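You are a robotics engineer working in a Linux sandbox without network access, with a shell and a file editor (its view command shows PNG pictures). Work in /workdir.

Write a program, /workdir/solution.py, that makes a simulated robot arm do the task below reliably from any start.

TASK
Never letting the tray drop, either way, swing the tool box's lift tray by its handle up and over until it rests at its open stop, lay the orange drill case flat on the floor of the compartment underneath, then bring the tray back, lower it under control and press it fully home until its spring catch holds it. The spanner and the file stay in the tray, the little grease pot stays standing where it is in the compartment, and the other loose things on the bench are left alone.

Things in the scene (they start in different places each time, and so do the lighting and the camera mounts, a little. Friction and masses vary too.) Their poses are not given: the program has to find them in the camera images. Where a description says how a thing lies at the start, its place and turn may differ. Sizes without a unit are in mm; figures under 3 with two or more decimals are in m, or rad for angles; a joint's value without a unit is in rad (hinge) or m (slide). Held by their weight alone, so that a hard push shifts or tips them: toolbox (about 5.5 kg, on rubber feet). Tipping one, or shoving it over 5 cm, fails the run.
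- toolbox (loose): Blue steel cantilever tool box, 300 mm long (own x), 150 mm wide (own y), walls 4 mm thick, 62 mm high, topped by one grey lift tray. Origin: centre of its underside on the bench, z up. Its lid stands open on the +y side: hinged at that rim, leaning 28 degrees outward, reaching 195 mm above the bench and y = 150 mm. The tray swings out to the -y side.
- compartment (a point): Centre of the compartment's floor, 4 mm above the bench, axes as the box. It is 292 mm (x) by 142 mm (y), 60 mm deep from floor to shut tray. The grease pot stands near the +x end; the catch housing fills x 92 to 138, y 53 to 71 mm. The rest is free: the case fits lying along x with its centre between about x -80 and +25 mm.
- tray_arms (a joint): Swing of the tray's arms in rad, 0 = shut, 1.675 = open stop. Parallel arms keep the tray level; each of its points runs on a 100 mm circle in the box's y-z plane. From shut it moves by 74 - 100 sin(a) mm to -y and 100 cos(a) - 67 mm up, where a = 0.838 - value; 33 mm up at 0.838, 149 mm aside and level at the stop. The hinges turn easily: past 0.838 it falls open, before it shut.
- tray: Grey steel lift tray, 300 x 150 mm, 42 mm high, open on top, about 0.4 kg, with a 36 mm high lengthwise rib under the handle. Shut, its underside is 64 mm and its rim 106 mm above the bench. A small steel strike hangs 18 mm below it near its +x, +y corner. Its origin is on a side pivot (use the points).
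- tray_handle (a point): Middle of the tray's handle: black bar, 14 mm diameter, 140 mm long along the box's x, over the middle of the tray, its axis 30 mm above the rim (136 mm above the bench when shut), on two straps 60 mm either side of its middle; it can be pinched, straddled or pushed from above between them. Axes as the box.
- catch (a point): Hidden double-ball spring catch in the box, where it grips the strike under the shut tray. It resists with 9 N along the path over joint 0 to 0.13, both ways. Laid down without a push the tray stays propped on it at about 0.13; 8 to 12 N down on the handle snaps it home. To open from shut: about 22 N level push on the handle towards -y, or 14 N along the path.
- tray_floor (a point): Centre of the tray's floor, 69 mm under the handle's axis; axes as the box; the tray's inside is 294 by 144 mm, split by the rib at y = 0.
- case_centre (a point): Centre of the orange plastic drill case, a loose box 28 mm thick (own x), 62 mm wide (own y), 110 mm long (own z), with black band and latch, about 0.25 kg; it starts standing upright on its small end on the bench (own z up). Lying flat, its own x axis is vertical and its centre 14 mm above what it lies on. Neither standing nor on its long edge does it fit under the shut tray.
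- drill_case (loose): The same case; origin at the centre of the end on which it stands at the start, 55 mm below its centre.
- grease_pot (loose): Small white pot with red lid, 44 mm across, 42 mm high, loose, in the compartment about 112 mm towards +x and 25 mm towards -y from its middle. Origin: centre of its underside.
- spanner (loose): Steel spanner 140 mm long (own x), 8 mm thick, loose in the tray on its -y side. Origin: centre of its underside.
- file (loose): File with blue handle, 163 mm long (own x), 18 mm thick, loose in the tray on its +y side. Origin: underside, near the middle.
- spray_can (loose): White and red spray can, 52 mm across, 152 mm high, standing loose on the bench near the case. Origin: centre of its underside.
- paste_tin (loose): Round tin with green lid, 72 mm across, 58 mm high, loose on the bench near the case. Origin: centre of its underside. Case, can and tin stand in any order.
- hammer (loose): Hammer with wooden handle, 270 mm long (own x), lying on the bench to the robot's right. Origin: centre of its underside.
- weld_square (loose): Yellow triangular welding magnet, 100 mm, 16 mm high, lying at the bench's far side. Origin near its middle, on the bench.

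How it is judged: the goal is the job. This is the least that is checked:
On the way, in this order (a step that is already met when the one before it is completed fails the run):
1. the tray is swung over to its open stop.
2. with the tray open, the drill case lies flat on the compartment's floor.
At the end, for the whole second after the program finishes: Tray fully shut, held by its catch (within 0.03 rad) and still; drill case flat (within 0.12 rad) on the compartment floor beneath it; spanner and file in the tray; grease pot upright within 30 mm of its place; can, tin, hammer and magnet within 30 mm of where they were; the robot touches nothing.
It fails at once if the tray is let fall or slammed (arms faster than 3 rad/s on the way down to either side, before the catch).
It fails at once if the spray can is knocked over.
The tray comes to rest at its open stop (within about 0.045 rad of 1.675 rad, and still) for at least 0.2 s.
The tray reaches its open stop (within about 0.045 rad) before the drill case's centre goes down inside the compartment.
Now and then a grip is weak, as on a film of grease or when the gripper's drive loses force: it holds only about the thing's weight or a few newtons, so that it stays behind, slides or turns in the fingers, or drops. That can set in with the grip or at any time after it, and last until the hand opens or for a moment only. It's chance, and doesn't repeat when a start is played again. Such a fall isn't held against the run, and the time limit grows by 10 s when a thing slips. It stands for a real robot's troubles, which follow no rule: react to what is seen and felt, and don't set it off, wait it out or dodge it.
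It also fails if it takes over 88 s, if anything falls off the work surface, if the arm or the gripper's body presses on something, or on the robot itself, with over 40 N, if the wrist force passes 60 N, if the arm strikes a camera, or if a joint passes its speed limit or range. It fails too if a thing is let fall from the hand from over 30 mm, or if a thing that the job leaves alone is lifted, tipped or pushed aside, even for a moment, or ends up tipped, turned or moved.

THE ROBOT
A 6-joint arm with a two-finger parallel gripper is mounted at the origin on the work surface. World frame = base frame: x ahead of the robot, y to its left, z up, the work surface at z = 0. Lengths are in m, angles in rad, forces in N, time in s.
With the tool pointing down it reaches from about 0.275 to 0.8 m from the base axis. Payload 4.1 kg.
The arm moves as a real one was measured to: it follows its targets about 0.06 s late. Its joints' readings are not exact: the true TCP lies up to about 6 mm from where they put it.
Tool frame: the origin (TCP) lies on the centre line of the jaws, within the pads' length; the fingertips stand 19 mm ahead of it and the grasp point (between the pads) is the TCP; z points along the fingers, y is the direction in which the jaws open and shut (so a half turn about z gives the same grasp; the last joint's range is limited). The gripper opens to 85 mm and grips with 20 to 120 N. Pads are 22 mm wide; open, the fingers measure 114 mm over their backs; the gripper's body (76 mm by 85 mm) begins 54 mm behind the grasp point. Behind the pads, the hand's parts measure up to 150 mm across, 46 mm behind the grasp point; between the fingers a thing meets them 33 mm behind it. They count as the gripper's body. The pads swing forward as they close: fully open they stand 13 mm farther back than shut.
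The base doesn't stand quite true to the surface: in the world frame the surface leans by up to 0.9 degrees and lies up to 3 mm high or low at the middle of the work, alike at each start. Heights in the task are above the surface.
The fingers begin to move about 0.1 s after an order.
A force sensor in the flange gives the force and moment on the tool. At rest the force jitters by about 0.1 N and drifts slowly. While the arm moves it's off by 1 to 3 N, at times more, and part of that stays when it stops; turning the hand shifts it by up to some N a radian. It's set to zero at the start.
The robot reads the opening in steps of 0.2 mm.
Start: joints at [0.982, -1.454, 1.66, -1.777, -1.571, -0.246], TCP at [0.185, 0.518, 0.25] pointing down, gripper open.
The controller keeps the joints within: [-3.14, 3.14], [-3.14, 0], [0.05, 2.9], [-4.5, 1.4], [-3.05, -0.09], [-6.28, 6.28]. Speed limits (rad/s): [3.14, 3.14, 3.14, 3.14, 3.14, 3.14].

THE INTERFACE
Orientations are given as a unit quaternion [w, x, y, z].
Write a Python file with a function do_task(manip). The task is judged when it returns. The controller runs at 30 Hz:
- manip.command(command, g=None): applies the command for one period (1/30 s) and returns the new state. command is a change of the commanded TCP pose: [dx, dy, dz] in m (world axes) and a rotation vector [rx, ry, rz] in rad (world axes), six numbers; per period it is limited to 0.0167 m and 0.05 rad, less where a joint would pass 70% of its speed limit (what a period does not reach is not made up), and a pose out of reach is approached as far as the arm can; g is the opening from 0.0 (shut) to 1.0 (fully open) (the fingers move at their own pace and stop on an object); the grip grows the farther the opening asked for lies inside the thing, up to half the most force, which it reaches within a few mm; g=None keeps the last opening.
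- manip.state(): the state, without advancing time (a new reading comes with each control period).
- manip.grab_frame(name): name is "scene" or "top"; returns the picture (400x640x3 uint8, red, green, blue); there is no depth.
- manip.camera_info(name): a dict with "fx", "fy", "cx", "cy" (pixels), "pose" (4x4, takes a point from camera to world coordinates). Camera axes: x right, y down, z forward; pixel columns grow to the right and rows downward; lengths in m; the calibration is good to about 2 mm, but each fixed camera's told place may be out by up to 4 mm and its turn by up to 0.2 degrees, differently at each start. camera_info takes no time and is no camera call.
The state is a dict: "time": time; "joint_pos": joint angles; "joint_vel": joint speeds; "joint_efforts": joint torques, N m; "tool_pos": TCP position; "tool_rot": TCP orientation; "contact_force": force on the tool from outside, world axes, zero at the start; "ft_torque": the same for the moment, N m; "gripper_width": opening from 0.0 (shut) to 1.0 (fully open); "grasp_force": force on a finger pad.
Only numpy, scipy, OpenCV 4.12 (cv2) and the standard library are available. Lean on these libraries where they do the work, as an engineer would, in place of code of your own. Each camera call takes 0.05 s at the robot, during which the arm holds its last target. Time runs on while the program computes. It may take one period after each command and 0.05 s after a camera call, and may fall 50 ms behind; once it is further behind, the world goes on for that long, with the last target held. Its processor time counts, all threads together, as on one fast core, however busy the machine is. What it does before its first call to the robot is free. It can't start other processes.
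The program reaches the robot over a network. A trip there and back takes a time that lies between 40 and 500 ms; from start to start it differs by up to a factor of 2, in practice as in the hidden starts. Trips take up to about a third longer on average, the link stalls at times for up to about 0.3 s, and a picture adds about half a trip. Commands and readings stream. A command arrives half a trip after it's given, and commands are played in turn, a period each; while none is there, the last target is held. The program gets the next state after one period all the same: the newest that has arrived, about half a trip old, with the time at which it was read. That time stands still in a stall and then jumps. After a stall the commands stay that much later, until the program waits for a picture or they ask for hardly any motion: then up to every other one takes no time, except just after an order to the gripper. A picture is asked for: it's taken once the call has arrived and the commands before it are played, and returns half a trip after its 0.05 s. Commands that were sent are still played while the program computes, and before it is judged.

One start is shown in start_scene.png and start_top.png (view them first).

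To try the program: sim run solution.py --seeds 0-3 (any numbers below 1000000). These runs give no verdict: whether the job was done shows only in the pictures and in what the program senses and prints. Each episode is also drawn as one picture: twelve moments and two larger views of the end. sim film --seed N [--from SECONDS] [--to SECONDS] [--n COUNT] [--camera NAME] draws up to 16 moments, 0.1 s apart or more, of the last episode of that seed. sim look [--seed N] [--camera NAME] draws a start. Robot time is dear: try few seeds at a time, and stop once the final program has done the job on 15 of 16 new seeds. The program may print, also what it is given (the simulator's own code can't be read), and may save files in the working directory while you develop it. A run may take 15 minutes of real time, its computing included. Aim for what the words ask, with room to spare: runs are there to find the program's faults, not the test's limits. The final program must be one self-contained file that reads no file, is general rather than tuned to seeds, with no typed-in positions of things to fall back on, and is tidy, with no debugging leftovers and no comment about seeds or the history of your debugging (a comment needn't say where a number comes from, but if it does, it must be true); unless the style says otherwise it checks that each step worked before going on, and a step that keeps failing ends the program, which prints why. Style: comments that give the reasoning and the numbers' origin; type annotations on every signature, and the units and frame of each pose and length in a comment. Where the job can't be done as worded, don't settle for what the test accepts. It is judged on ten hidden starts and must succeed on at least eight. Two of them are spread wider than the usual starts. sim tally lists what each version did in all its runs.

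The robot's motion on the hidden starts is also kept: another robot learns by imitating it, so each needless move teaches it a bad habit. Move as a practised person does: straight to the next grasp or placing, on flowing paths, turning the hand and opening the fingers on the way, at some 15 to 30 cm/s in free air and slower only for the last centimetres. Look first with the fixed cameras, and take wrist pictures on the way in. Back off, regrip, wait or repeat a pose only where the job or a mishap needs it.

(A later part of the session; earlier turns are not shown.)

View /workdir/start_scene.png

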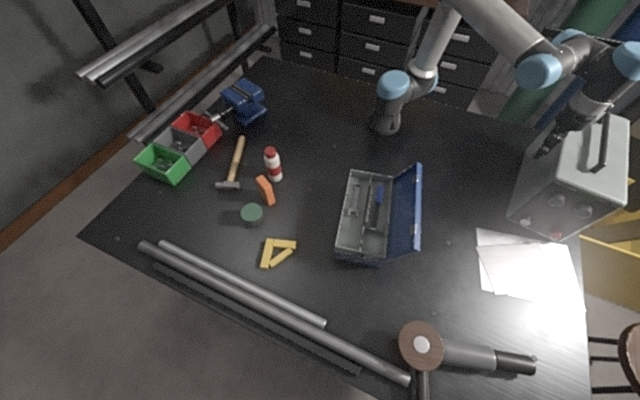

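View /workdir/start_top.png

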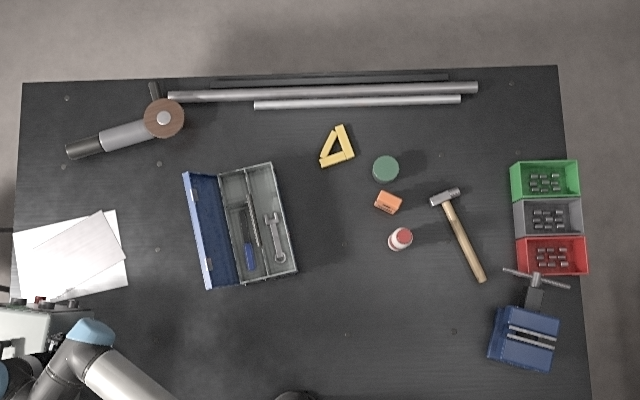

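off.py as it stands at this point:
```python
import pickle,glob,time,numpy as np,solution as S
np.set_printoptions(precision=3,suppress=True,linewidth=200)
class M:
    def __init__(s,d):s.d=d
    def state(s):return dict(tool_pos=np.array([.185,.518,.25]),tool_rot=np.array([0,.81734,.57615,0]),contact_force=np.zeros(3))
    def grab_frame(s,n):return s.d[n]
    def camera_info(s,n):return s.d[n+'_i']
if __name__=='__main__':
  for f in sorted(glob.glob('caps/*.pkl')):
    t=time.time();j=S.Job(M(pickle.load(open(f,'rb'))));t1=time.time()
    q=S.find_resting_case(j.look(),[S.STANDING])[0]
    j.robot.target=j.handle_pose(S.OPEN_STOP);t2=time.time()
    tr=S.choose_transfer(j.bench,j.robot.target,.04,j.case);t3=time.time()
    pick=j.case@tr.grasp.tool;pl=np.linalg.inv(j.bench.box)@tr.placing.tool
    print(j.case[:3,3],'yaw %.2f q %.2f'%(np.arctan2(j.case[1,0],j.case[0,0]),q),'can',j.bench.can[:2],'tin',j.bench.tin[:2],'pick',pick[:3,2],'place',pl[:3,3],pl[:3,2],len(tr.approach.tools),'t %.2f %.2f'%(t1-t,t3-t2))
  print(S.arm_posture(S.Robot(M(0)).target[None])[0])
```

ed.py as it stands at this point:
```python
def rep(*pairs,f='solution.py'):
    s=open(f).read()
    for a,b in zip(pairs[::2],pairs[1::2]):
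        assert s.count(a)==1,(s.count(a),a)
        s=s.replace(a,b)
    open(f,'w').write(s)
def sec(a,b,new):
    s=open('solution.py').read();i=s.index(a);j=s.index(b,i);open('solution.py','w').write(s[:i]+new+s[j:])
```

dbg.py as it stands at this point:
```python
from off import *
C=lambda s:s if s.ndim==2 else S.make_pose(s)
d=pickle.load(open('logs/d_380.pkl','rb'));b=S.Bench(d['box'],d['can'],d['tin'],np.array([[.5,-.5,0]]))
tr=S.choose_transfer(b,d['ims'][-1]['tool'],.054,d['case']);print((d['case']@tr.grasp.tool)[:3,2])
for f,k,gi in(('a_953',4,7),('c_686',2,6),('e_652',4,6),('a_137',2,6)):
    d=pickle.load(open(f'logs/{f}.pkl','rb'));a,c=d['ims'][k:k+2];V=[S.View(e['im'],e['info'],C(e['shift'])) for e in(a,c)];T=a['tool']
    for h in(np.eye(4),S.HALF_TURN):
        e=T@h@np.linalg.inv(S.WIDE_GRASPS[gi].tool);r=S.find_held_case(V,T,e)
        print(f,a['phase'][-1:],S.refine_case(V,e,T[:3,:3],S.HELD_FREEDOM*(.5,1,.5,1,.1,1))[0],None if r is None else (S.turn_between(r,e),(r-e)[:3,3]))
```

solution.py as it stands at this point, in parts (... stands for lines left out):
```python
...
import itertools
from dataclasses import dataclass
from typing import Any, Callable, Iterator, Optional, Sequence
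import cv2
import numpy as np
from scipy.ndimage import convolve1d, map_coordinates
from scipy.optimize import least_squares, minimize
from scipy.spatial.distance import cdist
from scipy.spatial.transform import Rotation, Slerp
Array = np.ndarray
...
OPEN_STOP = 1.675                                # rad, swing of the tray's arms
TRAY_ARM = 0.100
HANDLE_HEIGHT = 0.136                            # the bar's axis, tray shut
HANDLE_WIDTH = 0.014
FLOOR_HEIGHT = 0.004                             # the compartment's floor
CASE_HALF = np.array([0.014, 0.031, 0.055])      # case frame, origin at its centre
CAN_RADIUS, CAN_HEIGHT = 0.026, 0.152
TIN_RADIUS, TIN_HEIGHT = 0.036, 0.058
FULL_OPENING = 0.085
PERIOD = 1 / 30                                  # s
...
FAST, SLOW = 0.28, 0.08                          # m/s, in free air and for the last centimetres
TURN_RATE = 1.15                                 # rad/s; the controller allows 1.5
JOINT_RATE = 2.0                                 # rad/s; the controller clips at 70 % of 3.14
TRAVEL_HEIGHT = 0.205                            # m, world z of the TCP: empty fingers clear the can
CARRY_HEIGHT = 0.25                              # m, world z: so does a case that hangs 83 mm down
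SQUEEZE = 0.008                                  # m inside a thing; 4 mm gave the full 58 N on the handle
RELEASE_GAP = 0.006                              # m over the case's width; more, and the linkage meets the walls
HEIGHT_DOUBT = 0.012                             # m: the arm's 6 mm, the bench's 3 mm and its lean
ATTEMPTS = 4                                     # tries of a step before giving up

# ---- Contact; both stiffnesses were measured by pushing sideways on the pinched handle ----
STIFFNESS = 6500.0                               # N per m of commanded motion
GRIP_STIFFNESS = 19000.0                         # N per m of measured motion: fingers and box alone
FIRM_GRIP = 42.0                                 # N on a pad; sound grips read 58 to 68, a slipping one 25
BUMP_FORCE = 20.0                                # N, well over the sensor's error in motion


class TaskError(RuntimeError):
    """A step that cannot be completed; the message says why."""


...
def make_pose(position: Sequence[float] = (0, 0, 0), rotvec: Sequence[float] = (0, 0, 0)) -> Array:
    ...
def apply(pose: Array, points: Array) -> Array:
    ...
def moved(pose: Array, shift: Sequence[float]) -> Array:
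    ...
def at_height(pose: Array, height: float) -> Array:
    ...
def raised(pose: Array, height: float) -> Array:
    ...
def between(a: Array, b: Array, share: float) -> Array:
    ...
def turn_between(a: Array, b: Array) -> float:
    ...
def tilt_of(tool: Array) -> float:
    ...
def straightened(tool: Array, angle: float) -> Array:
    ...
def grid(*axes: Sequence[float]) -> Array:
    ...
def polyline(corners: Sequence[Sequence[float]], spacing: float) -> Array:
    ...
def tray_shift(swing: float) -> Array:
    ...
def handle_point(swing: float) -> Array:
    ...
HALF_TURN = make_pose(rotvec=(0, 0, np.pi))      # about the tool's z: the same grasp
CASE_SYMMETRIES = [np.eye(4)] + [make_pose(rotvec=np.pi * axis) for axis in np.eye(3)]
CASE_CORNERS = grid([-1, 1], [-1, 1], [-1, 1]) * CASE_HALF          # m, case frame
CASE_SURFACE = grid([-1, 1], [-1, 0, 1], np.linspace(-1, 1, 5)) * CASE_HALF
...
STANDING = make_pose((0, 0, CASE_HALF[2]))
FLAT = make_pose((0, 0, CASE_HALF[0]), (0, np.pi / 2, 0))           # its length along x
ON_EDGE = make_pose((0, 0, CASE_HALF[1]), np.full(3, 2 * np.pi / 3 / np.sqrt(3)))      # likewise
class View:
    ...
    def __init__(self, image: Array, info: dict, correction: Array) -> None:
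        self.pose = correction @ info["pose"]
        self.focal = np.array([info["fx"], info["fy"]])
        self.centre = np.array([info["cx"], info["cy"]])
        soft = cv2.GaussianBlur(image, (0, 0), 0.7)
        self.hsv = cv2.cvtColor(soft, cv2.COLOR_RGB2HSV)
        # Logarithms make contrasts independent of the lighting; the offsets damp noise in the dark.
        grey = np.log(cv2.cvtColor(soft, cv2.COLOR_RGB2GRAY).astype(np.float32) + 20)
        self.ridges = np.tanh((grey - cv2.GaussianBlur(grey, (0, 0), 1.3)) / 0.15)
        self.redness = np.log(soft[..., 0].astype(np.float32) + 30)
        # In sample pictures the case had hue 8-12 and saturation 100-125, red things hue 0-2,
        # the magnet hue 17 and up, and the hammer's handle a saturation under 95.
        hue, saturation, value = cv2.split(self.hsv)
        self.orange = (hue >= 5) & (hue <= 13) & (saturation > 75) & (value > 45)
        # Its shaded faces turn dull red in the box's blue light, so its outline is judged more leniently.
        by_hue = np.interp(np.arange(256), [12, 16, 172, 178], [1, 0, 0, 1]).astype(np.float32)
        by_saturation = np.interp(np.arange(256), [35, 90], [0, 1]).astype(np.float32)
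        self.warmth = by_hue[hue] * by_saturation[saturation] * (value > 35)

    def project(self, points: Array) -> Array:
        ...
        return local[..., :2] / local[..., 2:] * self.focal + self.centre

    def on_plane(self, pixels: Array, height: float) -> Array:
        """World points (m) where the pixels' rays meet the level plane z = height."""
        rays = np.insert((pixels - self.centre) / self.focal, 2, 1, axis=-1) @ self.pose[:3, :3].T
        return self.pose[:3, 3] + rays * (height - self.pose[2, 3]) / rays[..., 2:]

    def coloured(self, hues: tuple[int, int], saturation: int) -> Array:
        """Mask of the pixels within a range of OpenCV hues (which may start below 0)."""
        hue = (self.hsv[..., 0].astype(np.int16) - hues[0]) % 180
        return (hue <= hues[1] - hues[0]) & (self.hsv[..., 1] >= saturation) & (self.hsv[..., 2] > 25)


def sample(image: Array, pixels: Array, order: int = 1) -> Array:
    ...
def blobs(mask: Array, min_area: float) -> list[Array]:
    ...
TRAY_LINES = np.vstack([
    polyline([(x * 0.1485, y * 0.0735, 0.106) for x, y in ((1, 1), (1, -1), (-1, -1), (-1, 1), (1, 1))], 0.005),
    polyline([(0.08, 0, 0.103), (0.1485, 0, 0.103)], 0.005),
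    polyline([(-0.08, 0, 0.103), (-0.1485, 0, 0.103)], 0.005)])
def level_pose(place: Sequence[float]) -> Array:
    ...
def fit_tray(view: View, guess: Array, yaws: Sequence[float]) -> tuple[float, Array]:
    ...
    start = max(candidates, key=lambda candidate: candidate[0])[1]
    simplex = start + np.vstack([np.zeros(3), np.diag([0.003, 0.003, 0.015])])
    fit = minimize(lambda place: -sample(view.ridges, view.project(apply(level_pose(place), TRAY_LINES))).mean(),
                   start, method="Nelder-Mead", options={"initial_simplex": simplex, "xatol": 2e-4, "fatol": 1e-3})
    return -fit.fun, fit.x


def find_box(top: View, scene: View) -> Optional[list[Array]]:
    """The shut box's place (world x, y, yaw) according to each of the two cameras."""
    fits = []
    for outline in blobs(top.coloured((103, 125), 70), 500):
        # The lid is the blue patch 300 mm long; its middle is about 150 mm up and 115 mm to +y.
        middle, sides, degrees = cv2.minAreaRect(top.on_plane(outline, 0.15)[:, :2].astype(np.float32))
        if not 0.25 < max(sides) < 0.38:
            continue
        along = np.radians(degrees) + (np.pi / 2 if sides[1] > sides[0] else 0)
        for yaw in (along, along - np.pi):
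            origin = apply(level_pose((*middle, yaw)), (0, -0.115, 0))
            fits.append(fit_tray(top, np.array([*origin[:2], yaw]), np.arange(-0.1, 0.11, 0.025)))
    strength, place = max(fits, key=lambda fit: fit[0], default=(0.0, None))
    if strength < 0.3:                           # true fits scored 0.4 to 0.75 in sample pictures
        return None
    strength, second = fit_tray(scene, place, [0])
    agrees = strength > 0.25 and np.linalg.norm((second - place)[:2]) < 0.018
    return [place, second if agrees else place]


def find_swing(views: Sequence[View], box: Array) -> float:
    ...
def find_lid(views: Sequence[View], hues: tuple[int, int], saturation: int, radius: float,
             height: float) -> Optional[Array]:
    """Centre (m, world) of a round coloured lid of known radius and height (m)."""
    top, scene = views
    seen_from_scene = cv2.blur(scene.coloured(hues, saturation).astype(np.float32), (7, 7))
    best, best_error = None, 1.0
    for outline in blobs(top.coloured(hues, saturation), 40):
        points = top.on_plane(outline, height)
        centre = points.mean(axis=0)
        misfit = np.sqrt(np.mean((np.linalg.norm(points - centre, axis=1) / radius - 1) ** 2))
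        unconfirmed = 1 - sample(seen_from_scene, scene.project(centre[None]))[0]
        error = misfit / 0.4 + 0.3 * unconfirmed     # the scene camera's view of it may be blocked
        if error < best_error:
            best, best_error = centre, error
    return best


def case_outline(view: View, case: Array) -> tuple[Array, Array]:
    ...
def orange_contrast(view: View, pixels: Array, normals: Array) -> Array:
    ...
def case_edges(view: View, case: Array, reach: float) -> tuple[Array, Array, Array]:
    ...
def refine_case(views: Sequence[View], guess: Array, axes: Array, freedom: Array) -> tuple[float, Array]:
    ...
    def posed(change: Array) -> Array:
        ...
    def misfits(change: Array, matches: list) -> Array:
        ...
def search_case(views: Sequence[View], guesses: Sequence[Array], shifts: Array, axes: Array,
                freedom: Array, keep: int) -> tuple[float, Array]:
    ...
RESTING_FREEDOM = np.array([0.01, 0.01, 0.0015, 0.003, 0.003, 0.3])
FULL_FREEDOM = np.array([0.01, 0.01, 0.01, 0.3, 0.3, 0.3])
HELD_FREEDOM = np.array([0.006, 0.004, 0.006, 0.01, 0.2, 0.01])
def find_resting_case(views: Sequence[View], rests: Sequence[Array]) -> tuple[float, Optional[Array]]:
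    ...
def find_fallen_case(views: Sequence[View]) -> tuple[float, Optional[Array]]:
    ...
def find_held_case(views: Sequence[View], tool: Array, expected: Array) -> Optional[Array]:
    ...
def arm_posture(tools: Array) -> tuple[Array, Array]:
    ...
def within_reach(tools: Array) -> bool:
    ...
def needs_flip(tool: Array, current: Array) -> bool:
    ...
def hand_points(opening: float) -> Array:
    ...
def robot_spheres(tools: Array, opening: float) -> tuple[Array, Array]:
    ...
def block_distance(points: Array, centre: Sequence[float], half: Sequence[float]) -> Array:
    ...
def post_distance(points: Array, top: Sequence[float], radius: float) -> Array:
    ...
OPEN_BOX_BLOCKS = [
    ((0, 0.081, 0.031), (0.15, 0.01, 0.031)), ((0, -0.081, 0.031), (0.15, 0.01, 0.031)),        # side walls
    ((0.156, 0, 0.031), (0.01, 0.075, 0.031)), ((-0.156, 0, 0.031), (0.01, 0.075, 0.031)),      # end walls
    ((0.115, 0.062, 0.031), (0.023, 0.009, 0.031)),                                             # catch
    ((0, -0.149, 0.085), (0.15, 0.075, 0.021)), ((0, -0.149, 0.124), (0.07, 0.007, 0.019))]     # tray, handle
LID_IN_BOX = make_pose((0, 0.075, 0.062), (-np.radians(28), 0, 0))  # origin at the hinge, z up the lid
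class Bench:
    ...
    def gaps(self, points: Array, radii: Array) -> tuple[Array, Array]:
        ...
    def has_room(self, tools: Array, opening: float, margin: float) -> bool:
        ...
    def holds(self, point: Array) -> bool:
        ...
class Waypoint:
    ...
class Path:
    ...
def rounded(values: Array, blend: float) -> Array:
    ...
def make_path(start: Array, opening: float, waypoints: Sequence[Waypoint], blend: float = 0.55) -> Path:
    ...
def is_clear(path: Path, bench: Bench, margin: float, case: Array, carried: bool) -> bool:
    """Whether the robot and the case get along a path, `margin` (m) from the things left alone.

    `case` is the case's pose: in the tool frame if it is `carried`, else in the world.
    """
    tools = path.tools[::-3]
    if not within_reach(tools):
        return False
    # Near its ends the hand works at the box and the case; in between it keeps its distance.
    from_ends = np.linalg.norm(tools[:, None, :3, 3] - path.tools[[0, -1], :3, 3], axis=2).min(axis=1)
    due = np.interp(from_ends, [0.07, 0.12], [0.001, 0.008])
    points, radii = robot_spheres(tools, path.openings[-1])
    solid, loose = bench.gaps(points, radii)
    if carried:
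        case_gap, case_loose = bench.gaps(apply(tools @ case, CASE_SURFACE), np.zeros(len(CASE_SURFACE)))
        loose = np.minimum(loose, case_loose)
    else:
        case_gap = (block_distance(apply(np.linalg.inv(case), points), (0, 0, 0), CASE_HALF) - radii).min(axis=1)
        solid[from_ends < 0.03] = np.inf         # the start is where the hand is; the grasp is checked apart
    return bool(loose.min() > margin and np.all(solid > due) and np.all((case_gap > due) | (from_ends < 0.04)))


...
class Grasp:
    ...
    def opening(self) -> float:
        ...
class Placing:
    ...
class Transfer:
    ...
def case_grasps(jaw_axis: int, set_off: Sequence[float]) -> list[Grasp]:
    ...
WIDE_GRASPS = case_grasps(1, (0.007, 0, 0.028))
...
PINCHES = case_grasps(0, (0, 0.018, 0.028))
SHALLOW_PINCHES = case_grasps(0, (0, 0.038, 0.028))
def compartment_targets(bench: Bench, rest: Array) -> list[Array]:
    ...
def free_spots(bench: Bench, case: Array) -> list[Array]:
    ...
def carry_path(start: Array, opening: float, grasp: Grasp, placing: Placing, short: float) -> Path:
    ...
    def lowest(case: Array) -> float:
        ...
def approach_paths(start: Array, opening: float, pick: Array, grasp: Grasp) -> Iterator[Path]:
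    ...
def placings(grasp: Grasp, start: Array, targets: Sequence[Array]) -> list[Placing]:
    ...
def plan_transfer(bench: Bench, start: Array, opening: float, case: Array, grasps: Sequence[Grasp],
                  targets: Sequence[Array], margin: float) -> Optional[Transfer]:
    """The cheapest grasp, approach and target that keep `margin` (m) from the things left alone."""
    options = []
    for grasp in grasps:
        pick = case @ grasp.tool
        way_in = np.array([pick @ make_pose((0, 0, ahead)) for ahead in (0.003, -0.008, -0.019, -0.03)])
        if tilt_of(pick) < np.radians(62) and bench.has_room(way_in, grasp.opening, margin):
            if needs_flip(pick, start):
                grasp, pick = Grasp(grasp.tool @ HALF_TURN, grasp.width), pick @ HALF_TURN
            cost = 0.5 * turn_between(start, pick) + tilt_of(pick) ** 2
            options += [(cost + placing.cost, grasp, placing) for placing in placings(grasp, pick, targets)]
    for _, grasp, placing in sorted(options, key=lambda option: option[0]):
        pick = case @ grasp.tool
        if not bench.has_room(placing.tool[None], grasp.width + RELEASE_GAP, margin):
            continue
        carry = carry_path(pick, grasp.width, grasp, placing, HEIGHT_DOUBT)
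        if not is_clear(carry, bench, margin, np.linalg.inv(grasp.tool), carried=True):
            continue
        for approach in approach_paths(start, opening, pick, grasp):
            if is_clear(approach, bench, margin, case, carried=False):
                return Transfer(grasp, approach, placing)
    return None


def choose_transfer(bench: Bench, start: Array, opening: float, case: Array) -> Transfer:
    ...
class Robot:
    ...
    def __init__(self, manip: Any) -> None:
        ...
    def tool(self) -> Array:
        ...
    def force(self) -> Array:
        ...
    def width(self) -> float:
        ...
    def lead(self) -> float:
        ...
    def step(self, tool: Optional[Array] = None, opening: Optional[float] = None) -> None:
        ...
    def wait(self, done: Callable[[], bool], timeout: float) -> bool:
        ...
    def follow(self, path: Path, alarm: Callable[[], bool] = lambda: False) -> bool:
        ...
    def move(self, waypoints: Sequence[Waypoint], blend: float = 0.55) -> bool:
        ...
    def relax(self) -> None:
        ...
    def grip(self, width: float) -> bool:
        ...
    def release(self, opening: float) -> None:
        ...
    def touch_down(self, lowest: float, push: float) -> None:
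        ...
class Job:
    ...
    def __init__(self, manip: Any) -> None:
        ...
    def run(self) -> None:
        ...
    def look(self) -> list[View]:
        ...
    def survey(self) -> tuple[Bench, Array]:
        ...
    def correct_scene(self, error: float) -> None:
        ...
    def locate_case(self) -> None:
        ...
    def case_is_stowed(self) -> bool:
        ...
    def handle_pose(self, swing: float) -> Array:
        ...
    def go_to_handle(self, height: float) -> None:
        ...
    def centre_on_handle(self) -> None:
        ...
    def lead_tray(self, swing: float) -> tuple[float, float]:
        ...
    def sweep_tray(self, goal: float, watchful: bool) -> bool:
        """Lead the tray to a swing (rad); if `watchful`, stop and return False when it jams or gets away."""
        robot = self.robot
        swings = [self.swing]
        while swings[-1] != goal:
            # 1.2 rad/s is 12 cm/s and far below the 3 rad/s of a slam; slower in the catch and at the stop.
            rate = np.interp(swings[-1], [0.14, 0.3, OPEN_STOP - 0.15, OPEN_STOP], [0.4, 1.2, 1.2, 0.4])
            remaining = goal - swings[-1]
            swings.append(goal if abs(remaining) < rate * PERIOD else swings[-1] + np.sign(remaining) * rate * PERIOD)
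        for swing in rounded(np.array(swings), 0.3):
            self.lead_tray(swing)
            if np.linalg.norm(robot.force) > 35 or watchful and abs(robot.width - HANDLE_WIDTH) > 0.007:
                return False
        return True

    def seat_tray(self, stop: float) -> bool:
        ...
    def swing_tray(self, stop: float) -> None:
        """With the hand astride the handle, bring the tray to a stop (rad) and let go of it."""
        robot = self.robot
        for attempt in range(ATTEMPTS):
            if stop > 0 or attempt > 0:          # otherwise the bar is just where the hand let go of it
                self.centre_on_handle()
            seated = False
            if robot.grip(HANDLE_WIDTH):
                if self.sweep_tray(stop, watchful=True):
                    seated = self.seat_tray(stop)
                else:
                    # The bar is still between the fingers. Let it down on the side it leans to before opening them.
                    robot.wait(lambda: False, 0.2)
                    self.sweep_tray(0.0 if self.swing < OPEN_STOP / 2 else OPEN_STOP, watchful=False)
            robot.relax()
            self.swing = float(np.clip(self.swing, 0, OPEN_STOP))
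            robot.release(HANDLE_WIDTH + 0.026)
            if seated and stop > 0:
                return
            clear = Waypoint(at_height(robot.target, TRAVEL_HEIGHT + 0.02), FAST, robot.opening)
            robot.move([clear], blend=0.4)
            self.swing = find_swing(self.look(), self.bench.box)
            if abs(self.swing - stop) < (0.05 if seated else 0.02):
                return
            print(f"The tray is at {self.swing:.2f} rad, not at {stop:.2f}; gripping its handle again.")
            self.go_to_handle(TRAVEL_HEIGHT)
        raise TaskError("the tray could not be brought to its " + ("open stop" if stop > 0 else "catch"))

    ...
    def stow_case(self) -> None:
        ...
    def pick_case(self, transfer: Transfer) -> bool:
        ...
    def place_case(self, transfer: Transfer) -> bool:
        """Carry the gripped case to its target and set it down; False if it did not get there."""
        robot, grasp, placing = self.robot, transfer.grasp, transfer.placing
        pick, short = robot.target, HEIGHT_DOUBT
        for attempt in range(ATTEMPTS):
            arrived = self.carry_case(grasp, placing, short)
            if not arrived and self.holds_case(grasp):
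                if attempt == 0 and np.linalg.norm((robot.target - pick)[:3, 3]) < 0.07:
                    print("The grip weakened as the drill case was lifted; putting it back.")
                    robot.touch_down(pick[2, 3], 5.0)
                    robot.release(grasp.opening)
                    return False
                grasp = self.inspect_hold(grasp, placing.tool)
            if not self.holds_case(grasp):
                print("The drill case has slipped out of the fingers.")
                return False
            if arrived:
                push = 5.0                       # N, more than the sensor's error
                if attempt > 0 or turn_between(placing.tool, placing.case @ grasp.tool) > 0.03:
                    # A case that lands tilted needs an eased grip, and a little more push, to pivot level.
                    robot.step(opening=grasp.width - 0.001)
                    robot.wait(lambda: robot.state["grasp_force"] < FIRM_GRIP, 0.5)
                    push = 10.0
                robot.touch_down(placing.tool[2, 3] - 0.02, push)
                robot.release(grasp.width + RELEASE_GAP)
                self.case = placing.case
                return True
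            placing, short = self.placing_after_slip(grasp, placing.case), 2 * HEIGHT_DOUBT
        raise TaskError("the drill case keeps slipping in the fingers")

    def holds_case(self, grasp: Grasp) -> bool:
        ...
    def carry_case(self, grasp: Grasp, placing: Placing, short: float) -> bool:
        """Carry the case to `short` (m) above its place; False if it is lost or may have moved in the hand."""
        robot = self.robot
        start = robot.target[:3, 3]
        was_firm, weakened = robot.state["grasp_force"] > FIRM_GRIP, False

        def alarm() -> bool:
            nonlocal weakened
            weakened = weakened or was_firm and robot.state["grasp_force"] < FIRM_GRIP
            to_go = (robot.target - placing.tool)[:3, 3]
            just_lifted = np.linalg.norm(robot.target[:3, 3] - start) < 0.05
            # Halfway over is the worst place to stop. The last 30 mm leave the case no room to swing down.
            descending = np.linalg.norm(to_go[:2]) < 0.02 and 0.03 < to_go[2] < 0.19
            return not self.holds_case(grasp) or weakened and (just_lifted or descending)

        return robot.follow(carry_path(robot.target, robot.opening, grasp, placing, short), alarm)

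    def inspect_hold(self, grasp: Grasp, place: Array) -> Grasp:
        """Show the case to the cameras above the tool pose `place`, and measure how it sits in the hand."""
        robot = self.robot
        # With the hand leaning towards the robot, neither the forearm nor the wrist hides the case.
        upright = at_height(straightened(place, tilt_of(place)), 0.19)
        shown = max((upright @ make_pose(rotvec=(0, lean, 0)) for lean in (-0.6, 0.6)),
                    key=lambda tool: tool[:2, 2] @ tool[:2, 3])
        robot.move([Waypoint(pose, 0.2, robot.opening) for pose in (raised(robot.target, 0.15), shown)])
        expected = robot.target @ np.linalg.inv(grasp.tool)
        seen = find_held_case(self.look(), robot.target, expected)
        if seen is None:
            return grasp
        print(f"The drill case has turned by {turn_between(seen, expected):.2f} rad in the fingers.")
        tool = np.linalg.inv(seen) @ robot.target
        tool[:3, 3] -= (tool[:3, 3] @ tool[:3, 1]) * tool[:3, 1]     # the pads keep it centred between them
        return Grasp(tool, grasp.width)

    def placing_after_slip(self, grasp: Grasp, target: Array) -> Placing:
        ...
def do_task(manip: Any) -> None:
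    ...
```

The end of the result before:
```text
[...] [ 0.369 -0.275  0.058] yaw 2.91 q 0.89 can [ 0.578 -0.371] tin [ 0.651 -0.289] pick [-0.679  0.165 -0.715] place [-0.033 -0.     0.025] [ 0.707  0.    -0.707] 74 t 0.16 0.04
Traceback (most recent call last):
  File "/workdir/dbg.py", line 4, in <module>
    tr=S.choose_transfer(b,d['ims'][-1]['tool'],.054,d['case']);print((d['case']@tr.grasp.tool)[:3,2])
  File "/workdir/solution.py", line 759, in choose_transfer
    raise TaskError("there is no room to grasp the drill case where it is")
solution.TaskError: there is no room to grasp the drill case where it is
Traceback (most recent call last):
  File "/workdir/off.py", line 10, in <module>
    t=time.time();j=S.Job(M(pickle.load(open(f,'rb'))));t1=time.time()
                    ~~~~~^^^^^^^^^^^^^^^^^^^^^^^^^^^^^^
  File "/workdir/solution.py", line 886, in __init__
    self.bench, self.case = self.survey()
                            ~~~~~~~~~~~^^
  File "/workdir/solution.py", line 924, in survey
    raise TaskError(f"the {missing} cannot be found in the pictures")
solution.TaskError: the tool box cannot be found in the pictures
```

```bash
cd /workdir; wc solution.py; cat > dbg2.py <<'E'
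from off import *
import cv2
out=[]
for k,f in enumerate(sorted(glob.glob('caps/*.pkl'))):
    d=pickle.load(open(f,'rb'));V=[S.View(d[n],d[n+'_i'],np.eye(4)) for n in('top','scene')];p=S.find_box(*V)
    if p is None:
        m=V[0].coloured((103,125),70);print(k,None,[cv2.minAreaRect(V[0].on_plane(o,.15)[:,:2].astype(np.float32)) for o in S.blobs(m,300)]);out.append(np.hstack([d['top'][...,::-1],np.dstack([m]*3).astype(np.uint8)*255,d['scene'][...,::-1]]))
    else:print(k,p[0],(p[1]-p[0])*1e3,[round(S.fit_tray(v,p[0],[0])[0],2) for v in V])
cv2.imwrite('z.png',np.vstack(out))
d=pickle.load(open('logs/d_380.pkl','rb'));b=S.Bench(d['box'],d['can'],d['tin'],np.array([[.5,-.5,0]]));st=d['ims'][-1]['tool']
for g in S.WIDE_GRASPS:
    p=d['case']@g.tool
    if .2<S.tilt_of(p)<.45 and p[0,3]<.67:
        for pl in S.placings(g,p,S.compartment_targets(b,S.FLAT))[:2]:
            cp=S.carry_path(p,.062,g,pl,.012);s,l=b.gaps(*S.robot_spheres(cp.tools,.062));cs,cl=b.gaps(S.apply(cp.tools@np.linalg.inv(g.tool),S.CASE_SURFACE),0)
            print(S.tilt_of(p),b.has_room(pl.tool[None],.068,.011),S.within_reach(cp.tools),s.min(),l.min(),cl.min(),[S.is_clear(a,b,.011,d['case'],False) for a in S.approach_paths(st,.054,p,g)])
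E
python3 dbg2.py
```

View /workdir/z.png

```text
 1205  8095 65284 solution.py
0 [0.557 0.135 0.27 ] [ 7.256 -3.854  1.021] [np.float64(0.57), np.float64(0.38)]
1 [0.53  0.025 0.049] [1.709 3.987 2.072] [np.float64(0.74), np.float64(0.51)]
2 [ 0.539  0.216 -0.248] [-5.743  0.175  1.057] [np.float64(0.69), np.float64(0.61)]
3 [ 0.562  0.187 -0.295] [-1.105 -0.254  3.955] [np.float64(0.66), np.float64(0.56)]
4 [ 0.564  0.104 -0.255] [-3.003  0.5    1.079] [np.float64(0.62), np.float64(0.51)]
5 [ 0.488  0.253 -0.132] [-0.215 -1.247  4.612] [np.float64(0.69), np.float64(0.5)]
6 [ 0.539  0.201 -0.164] [-0.55   2.524 -3.981] [np.float64(0.66), np.float64(0.61)]
7 [ 0.504  0.189 -0.074] [-0.877 -0.631 -0.951] [np.float64(0.62), np.float64(0.54)]
8 [ 0.586  0.099 -0.122] [-6.902 -2.02   1.834] [np.float64(0.65), np.float64(0.57)]
9 [0.514 0.167 0.054] [-0.263  0.362  2.823] [np.float64(0.65), np.float64(0.58)]
10 [ 0.492  0.203 -0.276] [ 1.997  7.738 -1.606] [np.float64(0.65), np.float64(0.61)]
11 [0.576 0.079 0.22 ] [-0.144 -8.516 -3.29 ] [np.float64(0.73), np.float64(0.49)]
12 [ 0.533  0.215 -0.223] [ 6.985 -1.005 -5.718] [np.float64(0.65), np.float64(0.57)]
13 [ 0.566  0.084 -0.022] [-2.475  3.929 -1.699] [np.float64(0.75), np.float64(0.54)]
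14 [0.577 0.176 0.006] [-9.057 -6.977 -0.297] [np.float64(0.66), np.float64(0.56)]
15 [0.567 0.103 0.142] [ 6.019  3.962 -3.168] [np.float64(0.64), np.float64(0.49)]
16 [ 0.571  0.053 -0.09 ] [-1.001  3.226 -0.911] [np.float64(0.67), np.float64(0.53)]
17 [0.506 0.141 0.001] [ 8.379  0.147 -0.894] [np.float64(0.67), np.float64(0.54)]
18 [ 0.486  0.217 -0.102] [ 0.224 10.783 -0.221] [np.float64(0.71), np.float64(0.46)]
19 [0.514 0.181 0.09 ] [-5.055  3.371  5.916] [np.float64(0.62), np.float64(0.52)]
20 [ 0.532  0.157 -0.288] [ 3.254 -7.411 -4.281] [np.float64(0.69), np.float64(0.61)]
21 [0.512 0.179 0.065] [-9.273 -0.895  1.36 ] [np.float64(0.67), np.float64(0.5)]
22 [0.549 0.15  0.123] [1.602 8.558 0.571] [np.float64(0.7), np.float64(0.46)]
23 None [((0.1656056046485901, -0.587875485420227), (0.10951277613639832, 0.05472223460674286), 76.6473388671875), ((0.24409958720207214, -0.625070333480835), (0.08530979603528976, 0.043561991304159164), 71.02568817138672), ((0.22576263546943665, -0.528016209602356), (0.032613977789878845, 0.13358387351036072), 71.12501525878906), ((0.4395417273044586, 0.23141485452651978), (0.09948321431875229, 0.07270142436027527), 8.879717826843262), ((0.6467373967170715, 0.2777995467185974), (0.0841309130191803, 0.06878822296857834), 82.12300872802734)]
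24 None [((0.20813977718353271, -0.5687426924705505), (0.15615025162696838, 0.13690106570720673), 73.35227966308594), ((0.4135192334651947, 0.3452565670013428), (0.24488261342048645, 0.0925755649805069), 14.853968620300293)]
25 [ 0.575  0.115 -0.088] [-0.96  -3.504  1.723] [np.float64(0.65), np.float64(0.52)]
26 [ 0.509  0.083 -0.173] [-0.173 -2.573  0.531] [np.float64(0.65), np.float64(0.48)]
27 [ 0.512  0.26  -0.214] [-3.33  -5.971 -3.471] [np.float64(0.69), np.float64(0.6)]
28 [0.558 0.052 0.092] [-1.371  5.371 -2.247] [np.float64(0.72), np.float64(0.5)]
29 [0.525 0.054 0.045] [ 3.568  6.822 -1.097] [np.float64(0.66), np.float64(0.52)]
30 [ 0.576  0.083 -0.177] [6.826 3.965 1.007] [np.float64(0.56), np.float64(0.52)]
31 [ 0.492  0.038 -0.187] [-5.072  0.083 -8.595] [np.float64(0.72), np.float64(0.48)]
0.2618240713121298 True True 0.005506145120569017 0.045508393078518276 0.006762323285847232 [False, True, True, True, True]
0.2618240713121298 True True 0.005506145120569017 0.04549556310657258 0.0067624522716418466 [False, True, True, True, True]
0.39272376519407576 True True 0.0047019104749243396 0.052784828883973484 0.00675635260893084 [False, True, True, True, True]
0.39272376519407576 True True 0.0047019104749243396 0.05279306453346903 0.006756368445766551 [False, True, True, True, True]
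```

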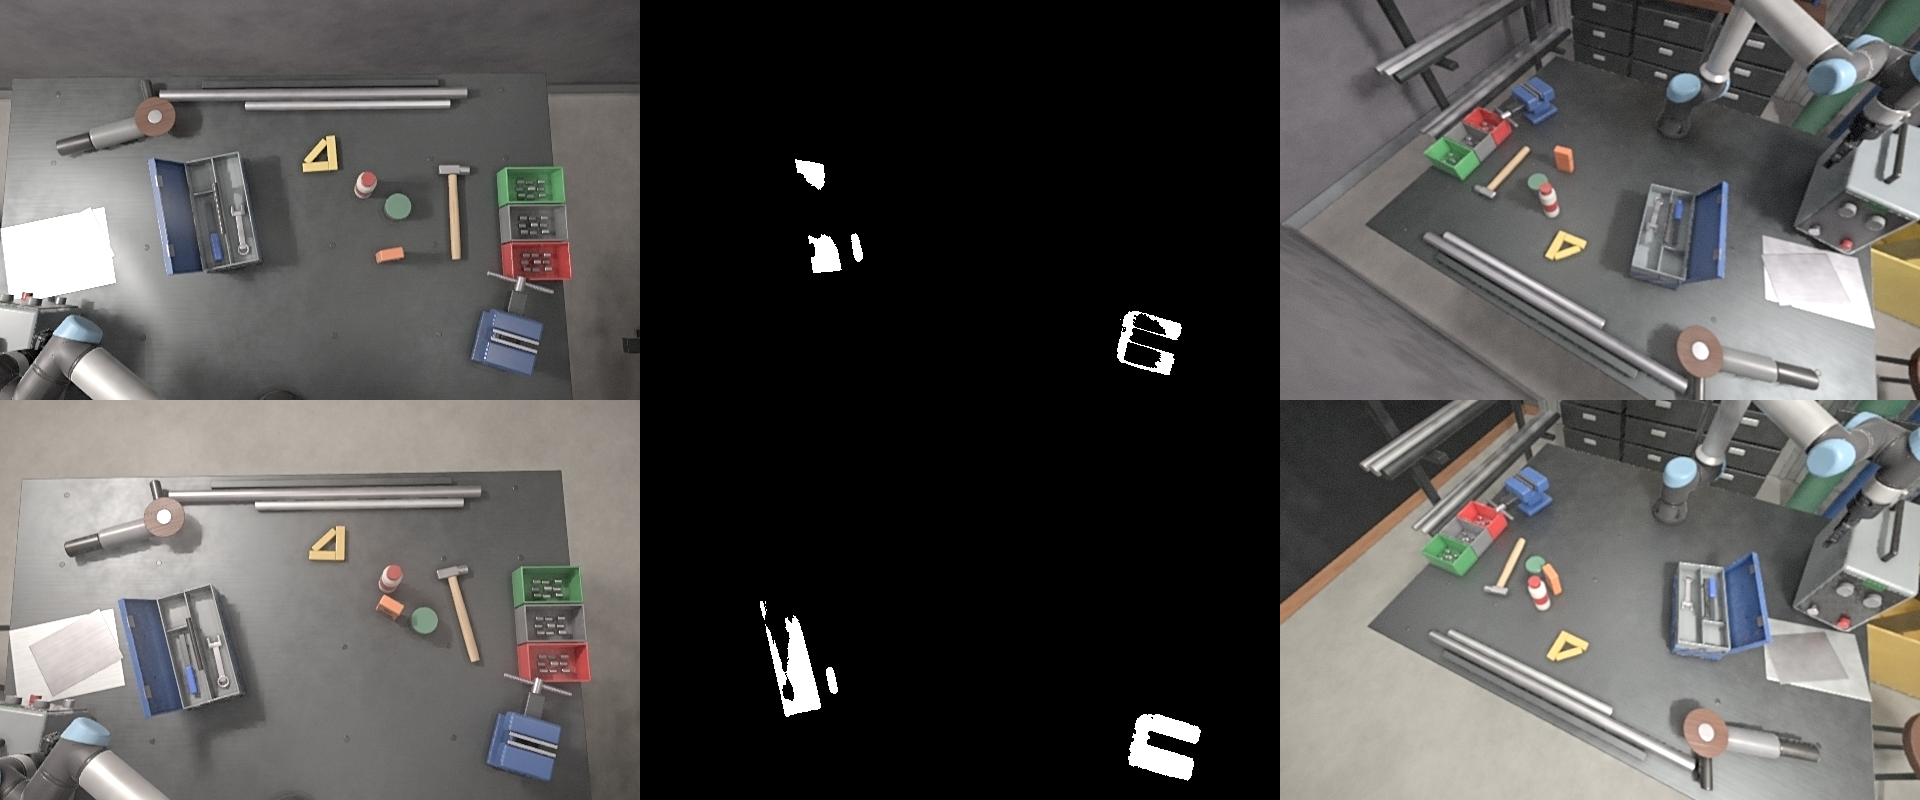

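```bash
cd /workdir; python3 - <<'E'
from ed import *
sec('def find_box','    strength, place = max(fits','''def find_box_lid(top: View) -> tuple[Array, float]:
    """Rough middle (world x, y) and direction (rad, up to half a turn) of the box's open lid.

    Seen from above it is a blue strip of about 300 by 80 mm. Glare can wash out parts of it, so
    a faint blue counts, and the strip is sought with a matched filter on a 10 mm map.
    """
    xs, ys = np.arange(0.1, 0.95, 0.01), np.arange(-0.7, 0.7, 0.01)
    cells = grid(xs, ys, [0.15])                 # at the lid's middle height, all over the arm's reach
    blue = sample(top.coloured((103, 128), 35).astype(np.float32), top.project(cells)).reshape(len(xs), len(ys))
    dx, dy = np.mgrid[-21:22, -21:22] * 0.01
    best = (-np.inf, 0, 0.0)
    for yaw in np.arange(0, np.pi, 0.08):
        along, across = np.abs(dx * np.cos(yaw) + dy * np.sin(yaw)), np.abs(dy * np.cos(yaw) - dx * np.sin(yaw))
        strip = (along < 0.15) & (across < 0.04)
        surround = (along < 0.19) & (across < 0.08) & ~strip
        response = cv2.filter2D(blue, -1, strip / strip.sum() - surround / surround.sum())
        best = max(best, (response.max(), response.argmax(), yaw))
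    return cells[best[1], :2], best[2]


def find_box(top: View, scene: View) -> Optional[list[Array]]:
    """The shut box's place (world x, y, yaw) according to each of the two cameras."""
    middle, direction = find_box_lid(top)
    fits = []
    for yaw in (direction, direction - np.pi):
        origin = apply(level_pose((*middle, yaw)), (0, -0.115, 0))      # the lid's middle is at y = 115 mm
        fits.append(fit_tray(top, np.array([*origin[:2], yaw]), np.arange(-0.125, 0.13, 0.025)))
''')
rep(', default=(0.0, None))',')',
'''        loose = np.minimum(loose, case_loose)
''','''        # A case that has fallen close to something may still be lifted away from it.
        loose = np.minimum(loose, case_loose + max(0, margin + 0.003 - case_loose[-1]))
''',
'tools = path.tools[::-3]','tools = path.tools[np.linspace(len(path.tools) - 1, 0, len(path.tools) // 3).astype(int)]')
s=open('solution.py').read().replace('np.linspace(len(path.tools) - 1, 0, len(path.tools) // 3)','np.linspace(0, len(path.tools) - 1, len(path.tools) // 3)').replace('case_loose[-1]','case_loose[0]');open('solution.py','w').write(s)
E
cat > dbg2.py <<'E'
from off import *
import cv2
for k,f in enumerate(sorted(glob.glob('caps/*.pkl'))):
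    d=pickle.load(open(f,'rb'));V=[S.View(d[n],d[n+'_i'],np.eye(4)) for n in('top','scene')];t=time.time();p=S.find_box(*V);t=time.time()-t;m,a=S.find_box_lid(V[0])
    h=V[0].hsv;tin=S.find_lid(V,(55,85),33,.036,.058);can=S.find_lid(V,(-8,4),85,.017,.152)
    at=lambda P:h[tuple(V[0].project(P).astype(int)[::-1])]
    print(k,p[0],S.apply(np.linalg.inv(S.level_pose(p[0])),[*m,0])[:2],'%.2f %.2f'%((a-p[0][2]+1.57)%np.pi-1.57,t),at(tin),at(can),at(S.find_resting_case(V,[S.STANDING])[1][:3,3]+[0,0,.055]))
E
export OMP_NUM_THREADS=1; python3 dbg2.py; python3 dbg.py; python3 off.py | tail -11; grep -c '' solution.py; grep '^def \|^class \|    def ' solution.py | sort | uniq -d
```

```text
0 [0.557 0.135 0.27 ] [0.005 0.118] -0.03 0.17 [ 68  48 187] [  1 116 236] [ 12 100 255]
1 [0.53  0.025 0.049] [-0.004  0.115] 0.03 0.15 [ 69  46 132] [  1 127 167] [ 10 125 204]
2 [ 0.539  0.216 -0.248] [0.004 0.108] -0.01 0.12 [ 66  48 106] [  1 135 166] [ 10 131 198]
3 [ 0.562  0.187 -0.295] [0.003 0.119] 0.03 0.12 [ 69  47 124] [  0 122 163] [ 10 123 214]
4 [ 0.564  0.104 -0.255] [0.005 0.121] -0.01 0.14 [ 68  46 139] [  1 127 191] [  8 122 214]
5 [ 0.488  0.252 -0.132] [-0.003  0.118] 0.03 0.17 [ 69  51 166] [  1 116 200] [  8 120 242]
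6 [ 0.539  0.201 -0.163] [0.001 0.121] 0.06 0.13 [ 71  50 122] [  0 130 186] [ 10 125 216]
7 [ 0.504  0.189 -0.074] [0.007 0.122] 0.05 0.16 [ 67  42 162] [  2 116 209] [ 10 120 242]
8 [ 0.586  0.099 -0.122] [-0.     0.122] 0.02 0.12 [ 67  48 142] [  1 131 189] [  9 125 206]
9 [0.514 0.167 0.054] [0.002 0.113] 0.03 0.13 [ 69  53 134] [  1 129 180] [  9 130 218]
10 [ 0.492  0.203 -0.276] [0.005 0.123] 0.01 0.14 [ 66  44 169] [  1 120 216] [  9 119 252]
11 [0.576 0.079 0.22 ] [0.008 0.112] -0.06 0.14 [ 65  43 131] [  1 133 176] [ 10 127 209]
12 [ 0.533  0.215 -0.223] [0.001 0.118] -0.04 0.14 [ 69  50 142] [  1 134 190] [ 10 123 219]
13 [ 0.566  0.084 -0.022] [0.001 0.116] 0.00 0.15 [ 71  47 147] [  1 121 201] [  8 123 240]
14 [0.577 0.176 0.006] [0.004 0.114] -0.03 0.12 [ 69  48 127] [  1 126 174] [  8 123 209]
15 [0.567 0.103 0.142] [-0.001  0.118] 0.02 0.15 [ 67  41 155] [  1 119 232] [ 10 112 247]
16 [ 0.571  0.053 -0.09 ] [-0.001  0.118] -0.01 0.15 [ 70  49 119] [  0 124 162] [ 10 122 195]
17 [0.506 0.141 0.002] [0.004 0.109] -0.02 0.13 [ 67  50 127] [  1 131 185] [ 10 124 223]
18 [ 0.486  0.217 -0.102] [0.002 0.114] 0.08 0.12 [ 69  56 119] [  1 128 161] [ 10 126 204]
19 [0.514 0.181 0.09 ] [-0.004  0.11 ] -0.01 0.14 [ 68  53 148] [  1 124 164] [  9 126 218]
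20 [ 0.532  0.157 -0.288] [0.005 0.119] 0.03 0.16 [ 67  43 136] [  1 128 173] [  9 124 220]
21 [0.512 0.179 0.065] [-0.005  0.112] 0.02 0.13 [ 68  51 131] [  1 125 153] [  9 129 208]
22 [0.549 0.15  0.124] [-0.006  0.112] -0.04 0.14 [ 69  48 121] [  1 123 154] [  9 126 197]
23 [0.557 0.148 0.194] [0.005 0.113] -0.03 0.13 [ 69  47 146] [  1 126 186] [  9 121 229]
24 [0.468 0.244 0.268] [0.003 0.119] -0.03 0.12 [ 66  42 156] [  1 113 198] [  9 116 242]
25 [ 0.575  0.115 -0.088] [0.004 0.116] -0.01 0.12 [ 66  51 141] [  1 123 186] [ 10 125 222]
26 [ 0.509  0.083 -0.173] [0.002 0.109] -0.01 0.12 [ 69  50 133] [  1 130 179] [ 10 123 219]
27 [ 0.512  0.26  -0.214] [0.002 0.124] 0.03 0.15 [ 71  51 166] [  1 125 214] [  9 122 253]
28 [0.558 0.052 0.092] [-0.008  0.109] -0.01 0.12 [ 69  47 130] [  1 126 168] [ 10 127 215]
29 [0.525 0.054 0.045] [0.001 0.116] 0.03 0.12 [ 65  43 112] [  1 120 168] [  8 127 223]
30 [ 0.576  0.083 -0.177] [0.003 0.119] -0.00 0.11 [ 66  46 134] [  1 127 175] [  8 126 215]
31 [ 0.492  0.038 -0.187] [-0.004  0.113] 0.01 0.17 [ 69  50 159] [  1 127 201] [  9 126 231]
[ 0.126 -0.226 -0.966]
a_953 ['place_case'] 0.31666666666666665 (1.8443742156448502, array([ 0.03 , -0.009,  0.023]))
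a_953 ['place_case'] 0.6916666666666667 None
c_686 ['inspect_hold'] 0.4583333333333333 None
c_686 ['inspect_hold'] 0.20833333333333334 (1.5466967980131523, array([-0.022,  0.002, -0.021]))
e_652 ['inspect_hold'] 0.38333333333333336 (1.8499488045802155, array([ 0.025, -0.004,  0.023]))
e_652 ['inspect_hold'] 0.6 None
a_137 ['place_case'] 0.09166666666666666 None
a_137 ['place_case'] 0.058333333333333334 None
[ 0.369 -0.275  0.058] yaw 2.91 q 0.89 can [ 0.578 -0.371] tin [ 0.651 -0.289] pick [-0.679  0.165 -0.716] place [-0.033  0.     0.025] [ 0.707  0.    -0.707] 74 t 0.19 0.03
[ 0.437 -0.306  0.058] yaw 0.18 q 0.96 can [ 0.629 -0.245] tin [ 0.575 -0.335] pick [-0.694 -0.126 -0.709] place [-0.033  0.     0.025] [ 0.707  0.    -0.707] 72 t 0.23 0.05
[ 0.568 -0.269  0.056] yaw 2.60 q 0.84 can [ 0.643 -0.274] tin [ 0.531 -0.363] pick [ 0.605 -0.365 -0.707] place [-0.032  0.     0.025] [-0.707 -0.    -0.707] 75 t 0.20 0.04
[ 0.588 -0.217  0.054] yaw 2.55 q 0.90 can [ 0.445 -0.27 ] tin [ 0.532 -0.383] pick [ 0.588 -0.391 -0.708] place [-0.032  0.     0.025] [-0.707 -0.    -0.707] 63 t 0.21 0.04
[ 0.609 -0.379  0.054] yaw -0.12 q 0.86 can [ 0.435 -0.266] tin [ 0.526 -0.321] pick [ 0.604 -0.073 -0.794] place [-0.032 -0.     0.025] [-0.793 -0.    -0.609] 73 t 0.22 0.07
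[ 0.446 -0.361  0.057] yaw 0.42 q 0.81 can [ 0.523 -0.335] tin [ 0.685 -0.259] pick [ 0.646  0.286 -0.708] place [-0.032  0.     0.025] [-0.707 -0.    -0.707] 105 t 0.22 0.04
[ 0.617 -0.264  0.056] yaw 0.85 q 0.95 can [ 0.469 -0.262] tin [ 0.747 -0.344] pick [-0.468 -0.53  -0.707] place [-0.033 -0.     0.025] [ 0.707  0.    -0.707] 67 t 0.22 0.04
[ 0.46  -0.232  0.056] yaw 2.70 q 0.90 can [ 0.637 -0.212] tin [ 0.481 -0.326] pick [-0.638  0.303 -0.708] place [-0.032  0.     0.025] [-0.707 -0.    -0.707] 62 t 0.22 0.04
[ 0.521 -0.308  0.055] yaw 2.40 q 0.99 can [ 0.588 -0.345] tin [ 0.601 -0.23 ] pick [ 0.523 -0.476 -0.707] place [-0.032  0.     0.025] [-0.707 -0.    -0.707] 64 t 0.21 0.04
[ 0.472 -0.397  0.058] yaw 2.78 q 0.82 can [ 0.625 -0.262] tin [ 0.492 -0.269] pick [ 0.663 -0.248 -0.706] place [-0.032  0.     0.025] [-0.707 -0.    -0.707] 68 t 0.33 0.04
[[ 0.982 -1.453  1.66  -1.778 -1.571 -0.246]]
1221
    def __init__(self, manip: Any) -> None:
```

```bash
cd /workdir; python3 - <<'E'
from ed import *
rep('''    for outline in blobs(top.coloured(hues, saturation), 40):
''','''    # The second, lower threshold is for a lid that glare has paled.
    for outline in blobs(top.coloured(hues, saturation), 40) + blobs(top.coloured(hues, 0.7 * saturation), 40):
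''','def coloured(self, hues: tuple[int, int], saturation: int)','def coloured(self, hues: tuple[int, int], saturation: float)',
'''        self.orange = (hue >= 5) & (hue <= 13) & (saturation > 75) & (value > 45)
''','''        yellowest = np.where(value > 250, 18, 13)        # where red clips, orange turns yellowish
        self.orange = (hue >= 5) & (hue <= yellowest) & (saturation > 72) & (value > 45)
''','''by_hue = np.interp(np.arange(256), [12, 16, 172, 178], [1, 0, 0, 1]).astype(np.float32)''','''by_hue = np.interp(np.arange(256), [12, 16, 172, 178], [1, 0, 0, 1]).astype(np.float32)''',
'self.warmth = by_hue[hue] * by_saturation[saturation] * (value > 35)','self.warmth = np.maximum(by_hue[hue], self.orange) * by_saturation[saturation] * (value > 35)',
'''            cost = 0.5 * turn_between(start, pick) + tilt_of(pick) ** 2
''','''            # Little turning and little lean; reaching round to the case's far side is the longer way.
            from_behind = pick[:2, 2] @ pick[:2, 3] < 0
            cost = 0.5 * turn_between(start, pick) + tilt_of(pick) ** 2 + 0.15 * from_behind
''',
'[:3, 3]) < 0.07:','[:3, 3]) < 0.09:',
'''        robot.move([Waypoint(pose, 0.2, robot.opening) for pose in (raised(robot.target, 0.15), shown)])''',
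'''        height = 0.15 if np.linalg.norm((shown - robot.target)[:2, 3]) < 0.03 else CARRY_HEIGHT
        route = (raised(robot.target, height), raised(shown, height), shown)
        robot.move([Waypoint(pose, 0.2, robot.opening) for pose in route])''',
'''        was_firm, weakened = robot.state["grasp_force"] > FIRM_GRIP, False
''','''        strongest, weakened = 0.0, False
''','''            nonlocal weakened
            weakened = weakened or was_firm and robot.state["grasp_force"] < FIRM_GRIP
''','''            nonlocal strongest, weakened
            # A sound grip's force stays within a few percent all the way.
            strongest = max(strongest, robot.state["grasp_force"])
            weakened = weakened or (strongest > FIRM_GRIP and robot.state["grasp_force"] < 0.85 * strongest)
''',
'''                    # The bar is still between the fingers. Let it down on the side it leans to before opening them.
                    robot.wait(lambda: False, 0.2)
                    self.sweep_tray(0.0 if self.swing < OPEN_STOP / 2 else OPEN_STOP, watchful=False)
''','''                    # The bar is still between the fingers, so the tray is let down before they open:
                    # back where it came from if it has jammed, else on the side to which it leans.
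                    leaning_to = 0.0 if self.swing < OPEN_STOP / 2 else OPEN_STOP
                    jammed = np.linalg.norm(robot.force) > JAM_FORCE
                    self.sweep_tray(OPEN_STOP - stop if jammed else leaning_to, watchful=False)
''',
'''            if np.linalg.norm(robot.force) > 35 or watchful and abs(robot.width - HANDLE_WIDTH) > 0.007:''','''            if watchful and (np.linalg.norm(robot.force) > JAM_FORCE or abs(robot.width - HANDLE_WIDTH) > 0.007):''',
'''BUMP_FORCE = 20.0 ''','''JAM_FORCE = 35.0                                 # N; opening the catch takes 22 N at most
BUMP_FORCE = 20.0 ''')
E
cat > stress.py <<'E'
from off import *
rng=np.random.default_rng(0);bad=0
for k,f in enumerate(sorted(glob.glob('caps/*.pkl'))):
    d=pickle.load(open(f,'rb'));j0=S.Job(M(d))
    for name,fn in dict(bright=lambda x:x*1.2,dark=lambda x:x*.55,warm=lambda x:x*[1.05,1,.94],cool=lambda x:x*[.95,1,1.06],haze=lambda x:x*.85+30).items():
        e=dict(d)
        for n in('top','scene'):e[n]=np.clip(fn(d[n].astype(float))+rng.normal(0,2,d[n].shape),0,255).astype(np.uint8)
        try:
            j=S.Job(M(e));err=[np.abs(j.bench.box-j0.bench.box).max(),np.linalg.norm((j.case-j0.case)[:3,3]),np.linalg.norm(j.bench.can-j0.bench.can),np.linalg.norm(j.bench.tin-j0.bench.tin)];yaw=np.arccos(min(1,abs(j.case[:3,0]@j0.case[:3,0])))
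            if max(err)>.005 or yaw>.07:print(k,name,np.array(err),yaw)
        except S.TaskError as x:print(k,name,x)
    # unplanned paths
    class R:pass
    P=[];j0.robot.follow=lambda p,alarm=None:P.append(p) or True
    j0.go_to_handle(S.CARRY_HEIGHT);lid=np.linalg.inv(j0.bench.box@S.LID_IN_BOX)
    g1=min(S.block_distance(S.apply(lid,S.apply(T,S.hand_points(o))),(0,0,.075),(.15,.02,.08)).min() for T,o in zip(P[0].tools,P[0].openings))
    j0.swing=S.OPEN_STOP;j0.robot.target=P[0].tools[-1];st=j0.handle_pose(j0.swing);tr=S.choose_transfer(j0.bench,st,.04,j0.case);j0.robot.target=tr.placing.tool;j0.robot.opening=.068;j0.go_to_handle(S.TRAVEL_HEIGHT)
    G=np.array([np.ravel(j0.bench.gaps(*S.robot_spheres(T[None],o))) for T,o in zip(P[1].tools,P[1].openings)]);hi=P[1].tools[:,2,3]>.1
    if k%4==0:print(k,'lid %.3f'%g1,G[hi].min(0),G.min(0),(j0.case@tr.grasp.tool)[:3,2])
E
OMP_NUM_THREADS=1 python3 stress.py
```

```text
0 warm the paste tin cannot be found in the pictures
0 lid 0.018 [0.009 0.09 ] [0.003 0.026] [ 0.695 -0.134 -0.706]
1 warm the paste tin cannot be found in the pictures
2 warm the paste tin cannot be found in the pictures
3 warm the paste tin cannot be found in the pictures
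4 warm the paste tin cannot be found in the pictures
4 lid 0.020 [0.009 0.081] [0.003 0.012] [-0.495  0.069 -0.866]
5 warm the paste tin cannot be found in the pictures
6 warm the paste tin cannot be found in the pictures
7 warm the paste tin cannot be found in the pictures
8 warm the paste tin cannot be found in the pictures
8 lid 0.019 [0.009 0.09 ] [0.003 0.026] [ 0.69   0.168 -0.704]
9 warm the paste tin cannot be found in the pictures
10 warm the paste tin cannot be found in the pictures
11 warm the paste tin cannot be found in the pictures
12 warm the paste tin cannot be found in the pictures
12 lid 0.026 [0.009 0.09 ] [0.003 0.026] [ 0.707 -0.034 -0.707]
13 warm [0.    0.    0.002 0.319] 0.006204626490341595
14 warm the paste tin cannot be found in the pictures
15 warm the paste tin cannot be found in the pictures
16 warm the paste tin cannot be found in the pictures
16 lid 0.018 [0.009 0.09 ] [0.003 0.026] [ 0.594  0.384 -0.707]
17 warm the paste tin cannot be found in the pictures
18 warm the paste tin cannot be found in the pictures
19 warm the paste tin cannot be found in the pictures
20 warm the paste tin cannot be found in the pictures
20 lid 0.023 [0.009 0.09 ] [0.003 0.026] [ 0.661  0.254 -0.707]
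21 warm the paste tin cannot be found in the pictures
22 warm the paste tin cannot be found in the pictures
23 warm the paste tin cannot be found in the pictures
24 warm the paste tin cannot be found in the pictures
24 lid 0.019 [0.009 0.09 ] [0.003 0.026] [ 0.606 -0.364 -0.707]
25 warm the paste tin cannot be found in the pictures
26 warm the paste tin cannot be found in the pictures
27 warm the paste tin cannot be found in the pictures
28 warm the paste tin cannot be found in the pictures
28 lid 0.018 [0.009 0.12 ] [0.003 0.049] [-0.468 -0.53  -0.707]
29 warm the paste tin cannot be found in the pictures
30 warm the paste tin cannot be found in the pictures
31 warm the paste tin cannot be found in the pictures
```

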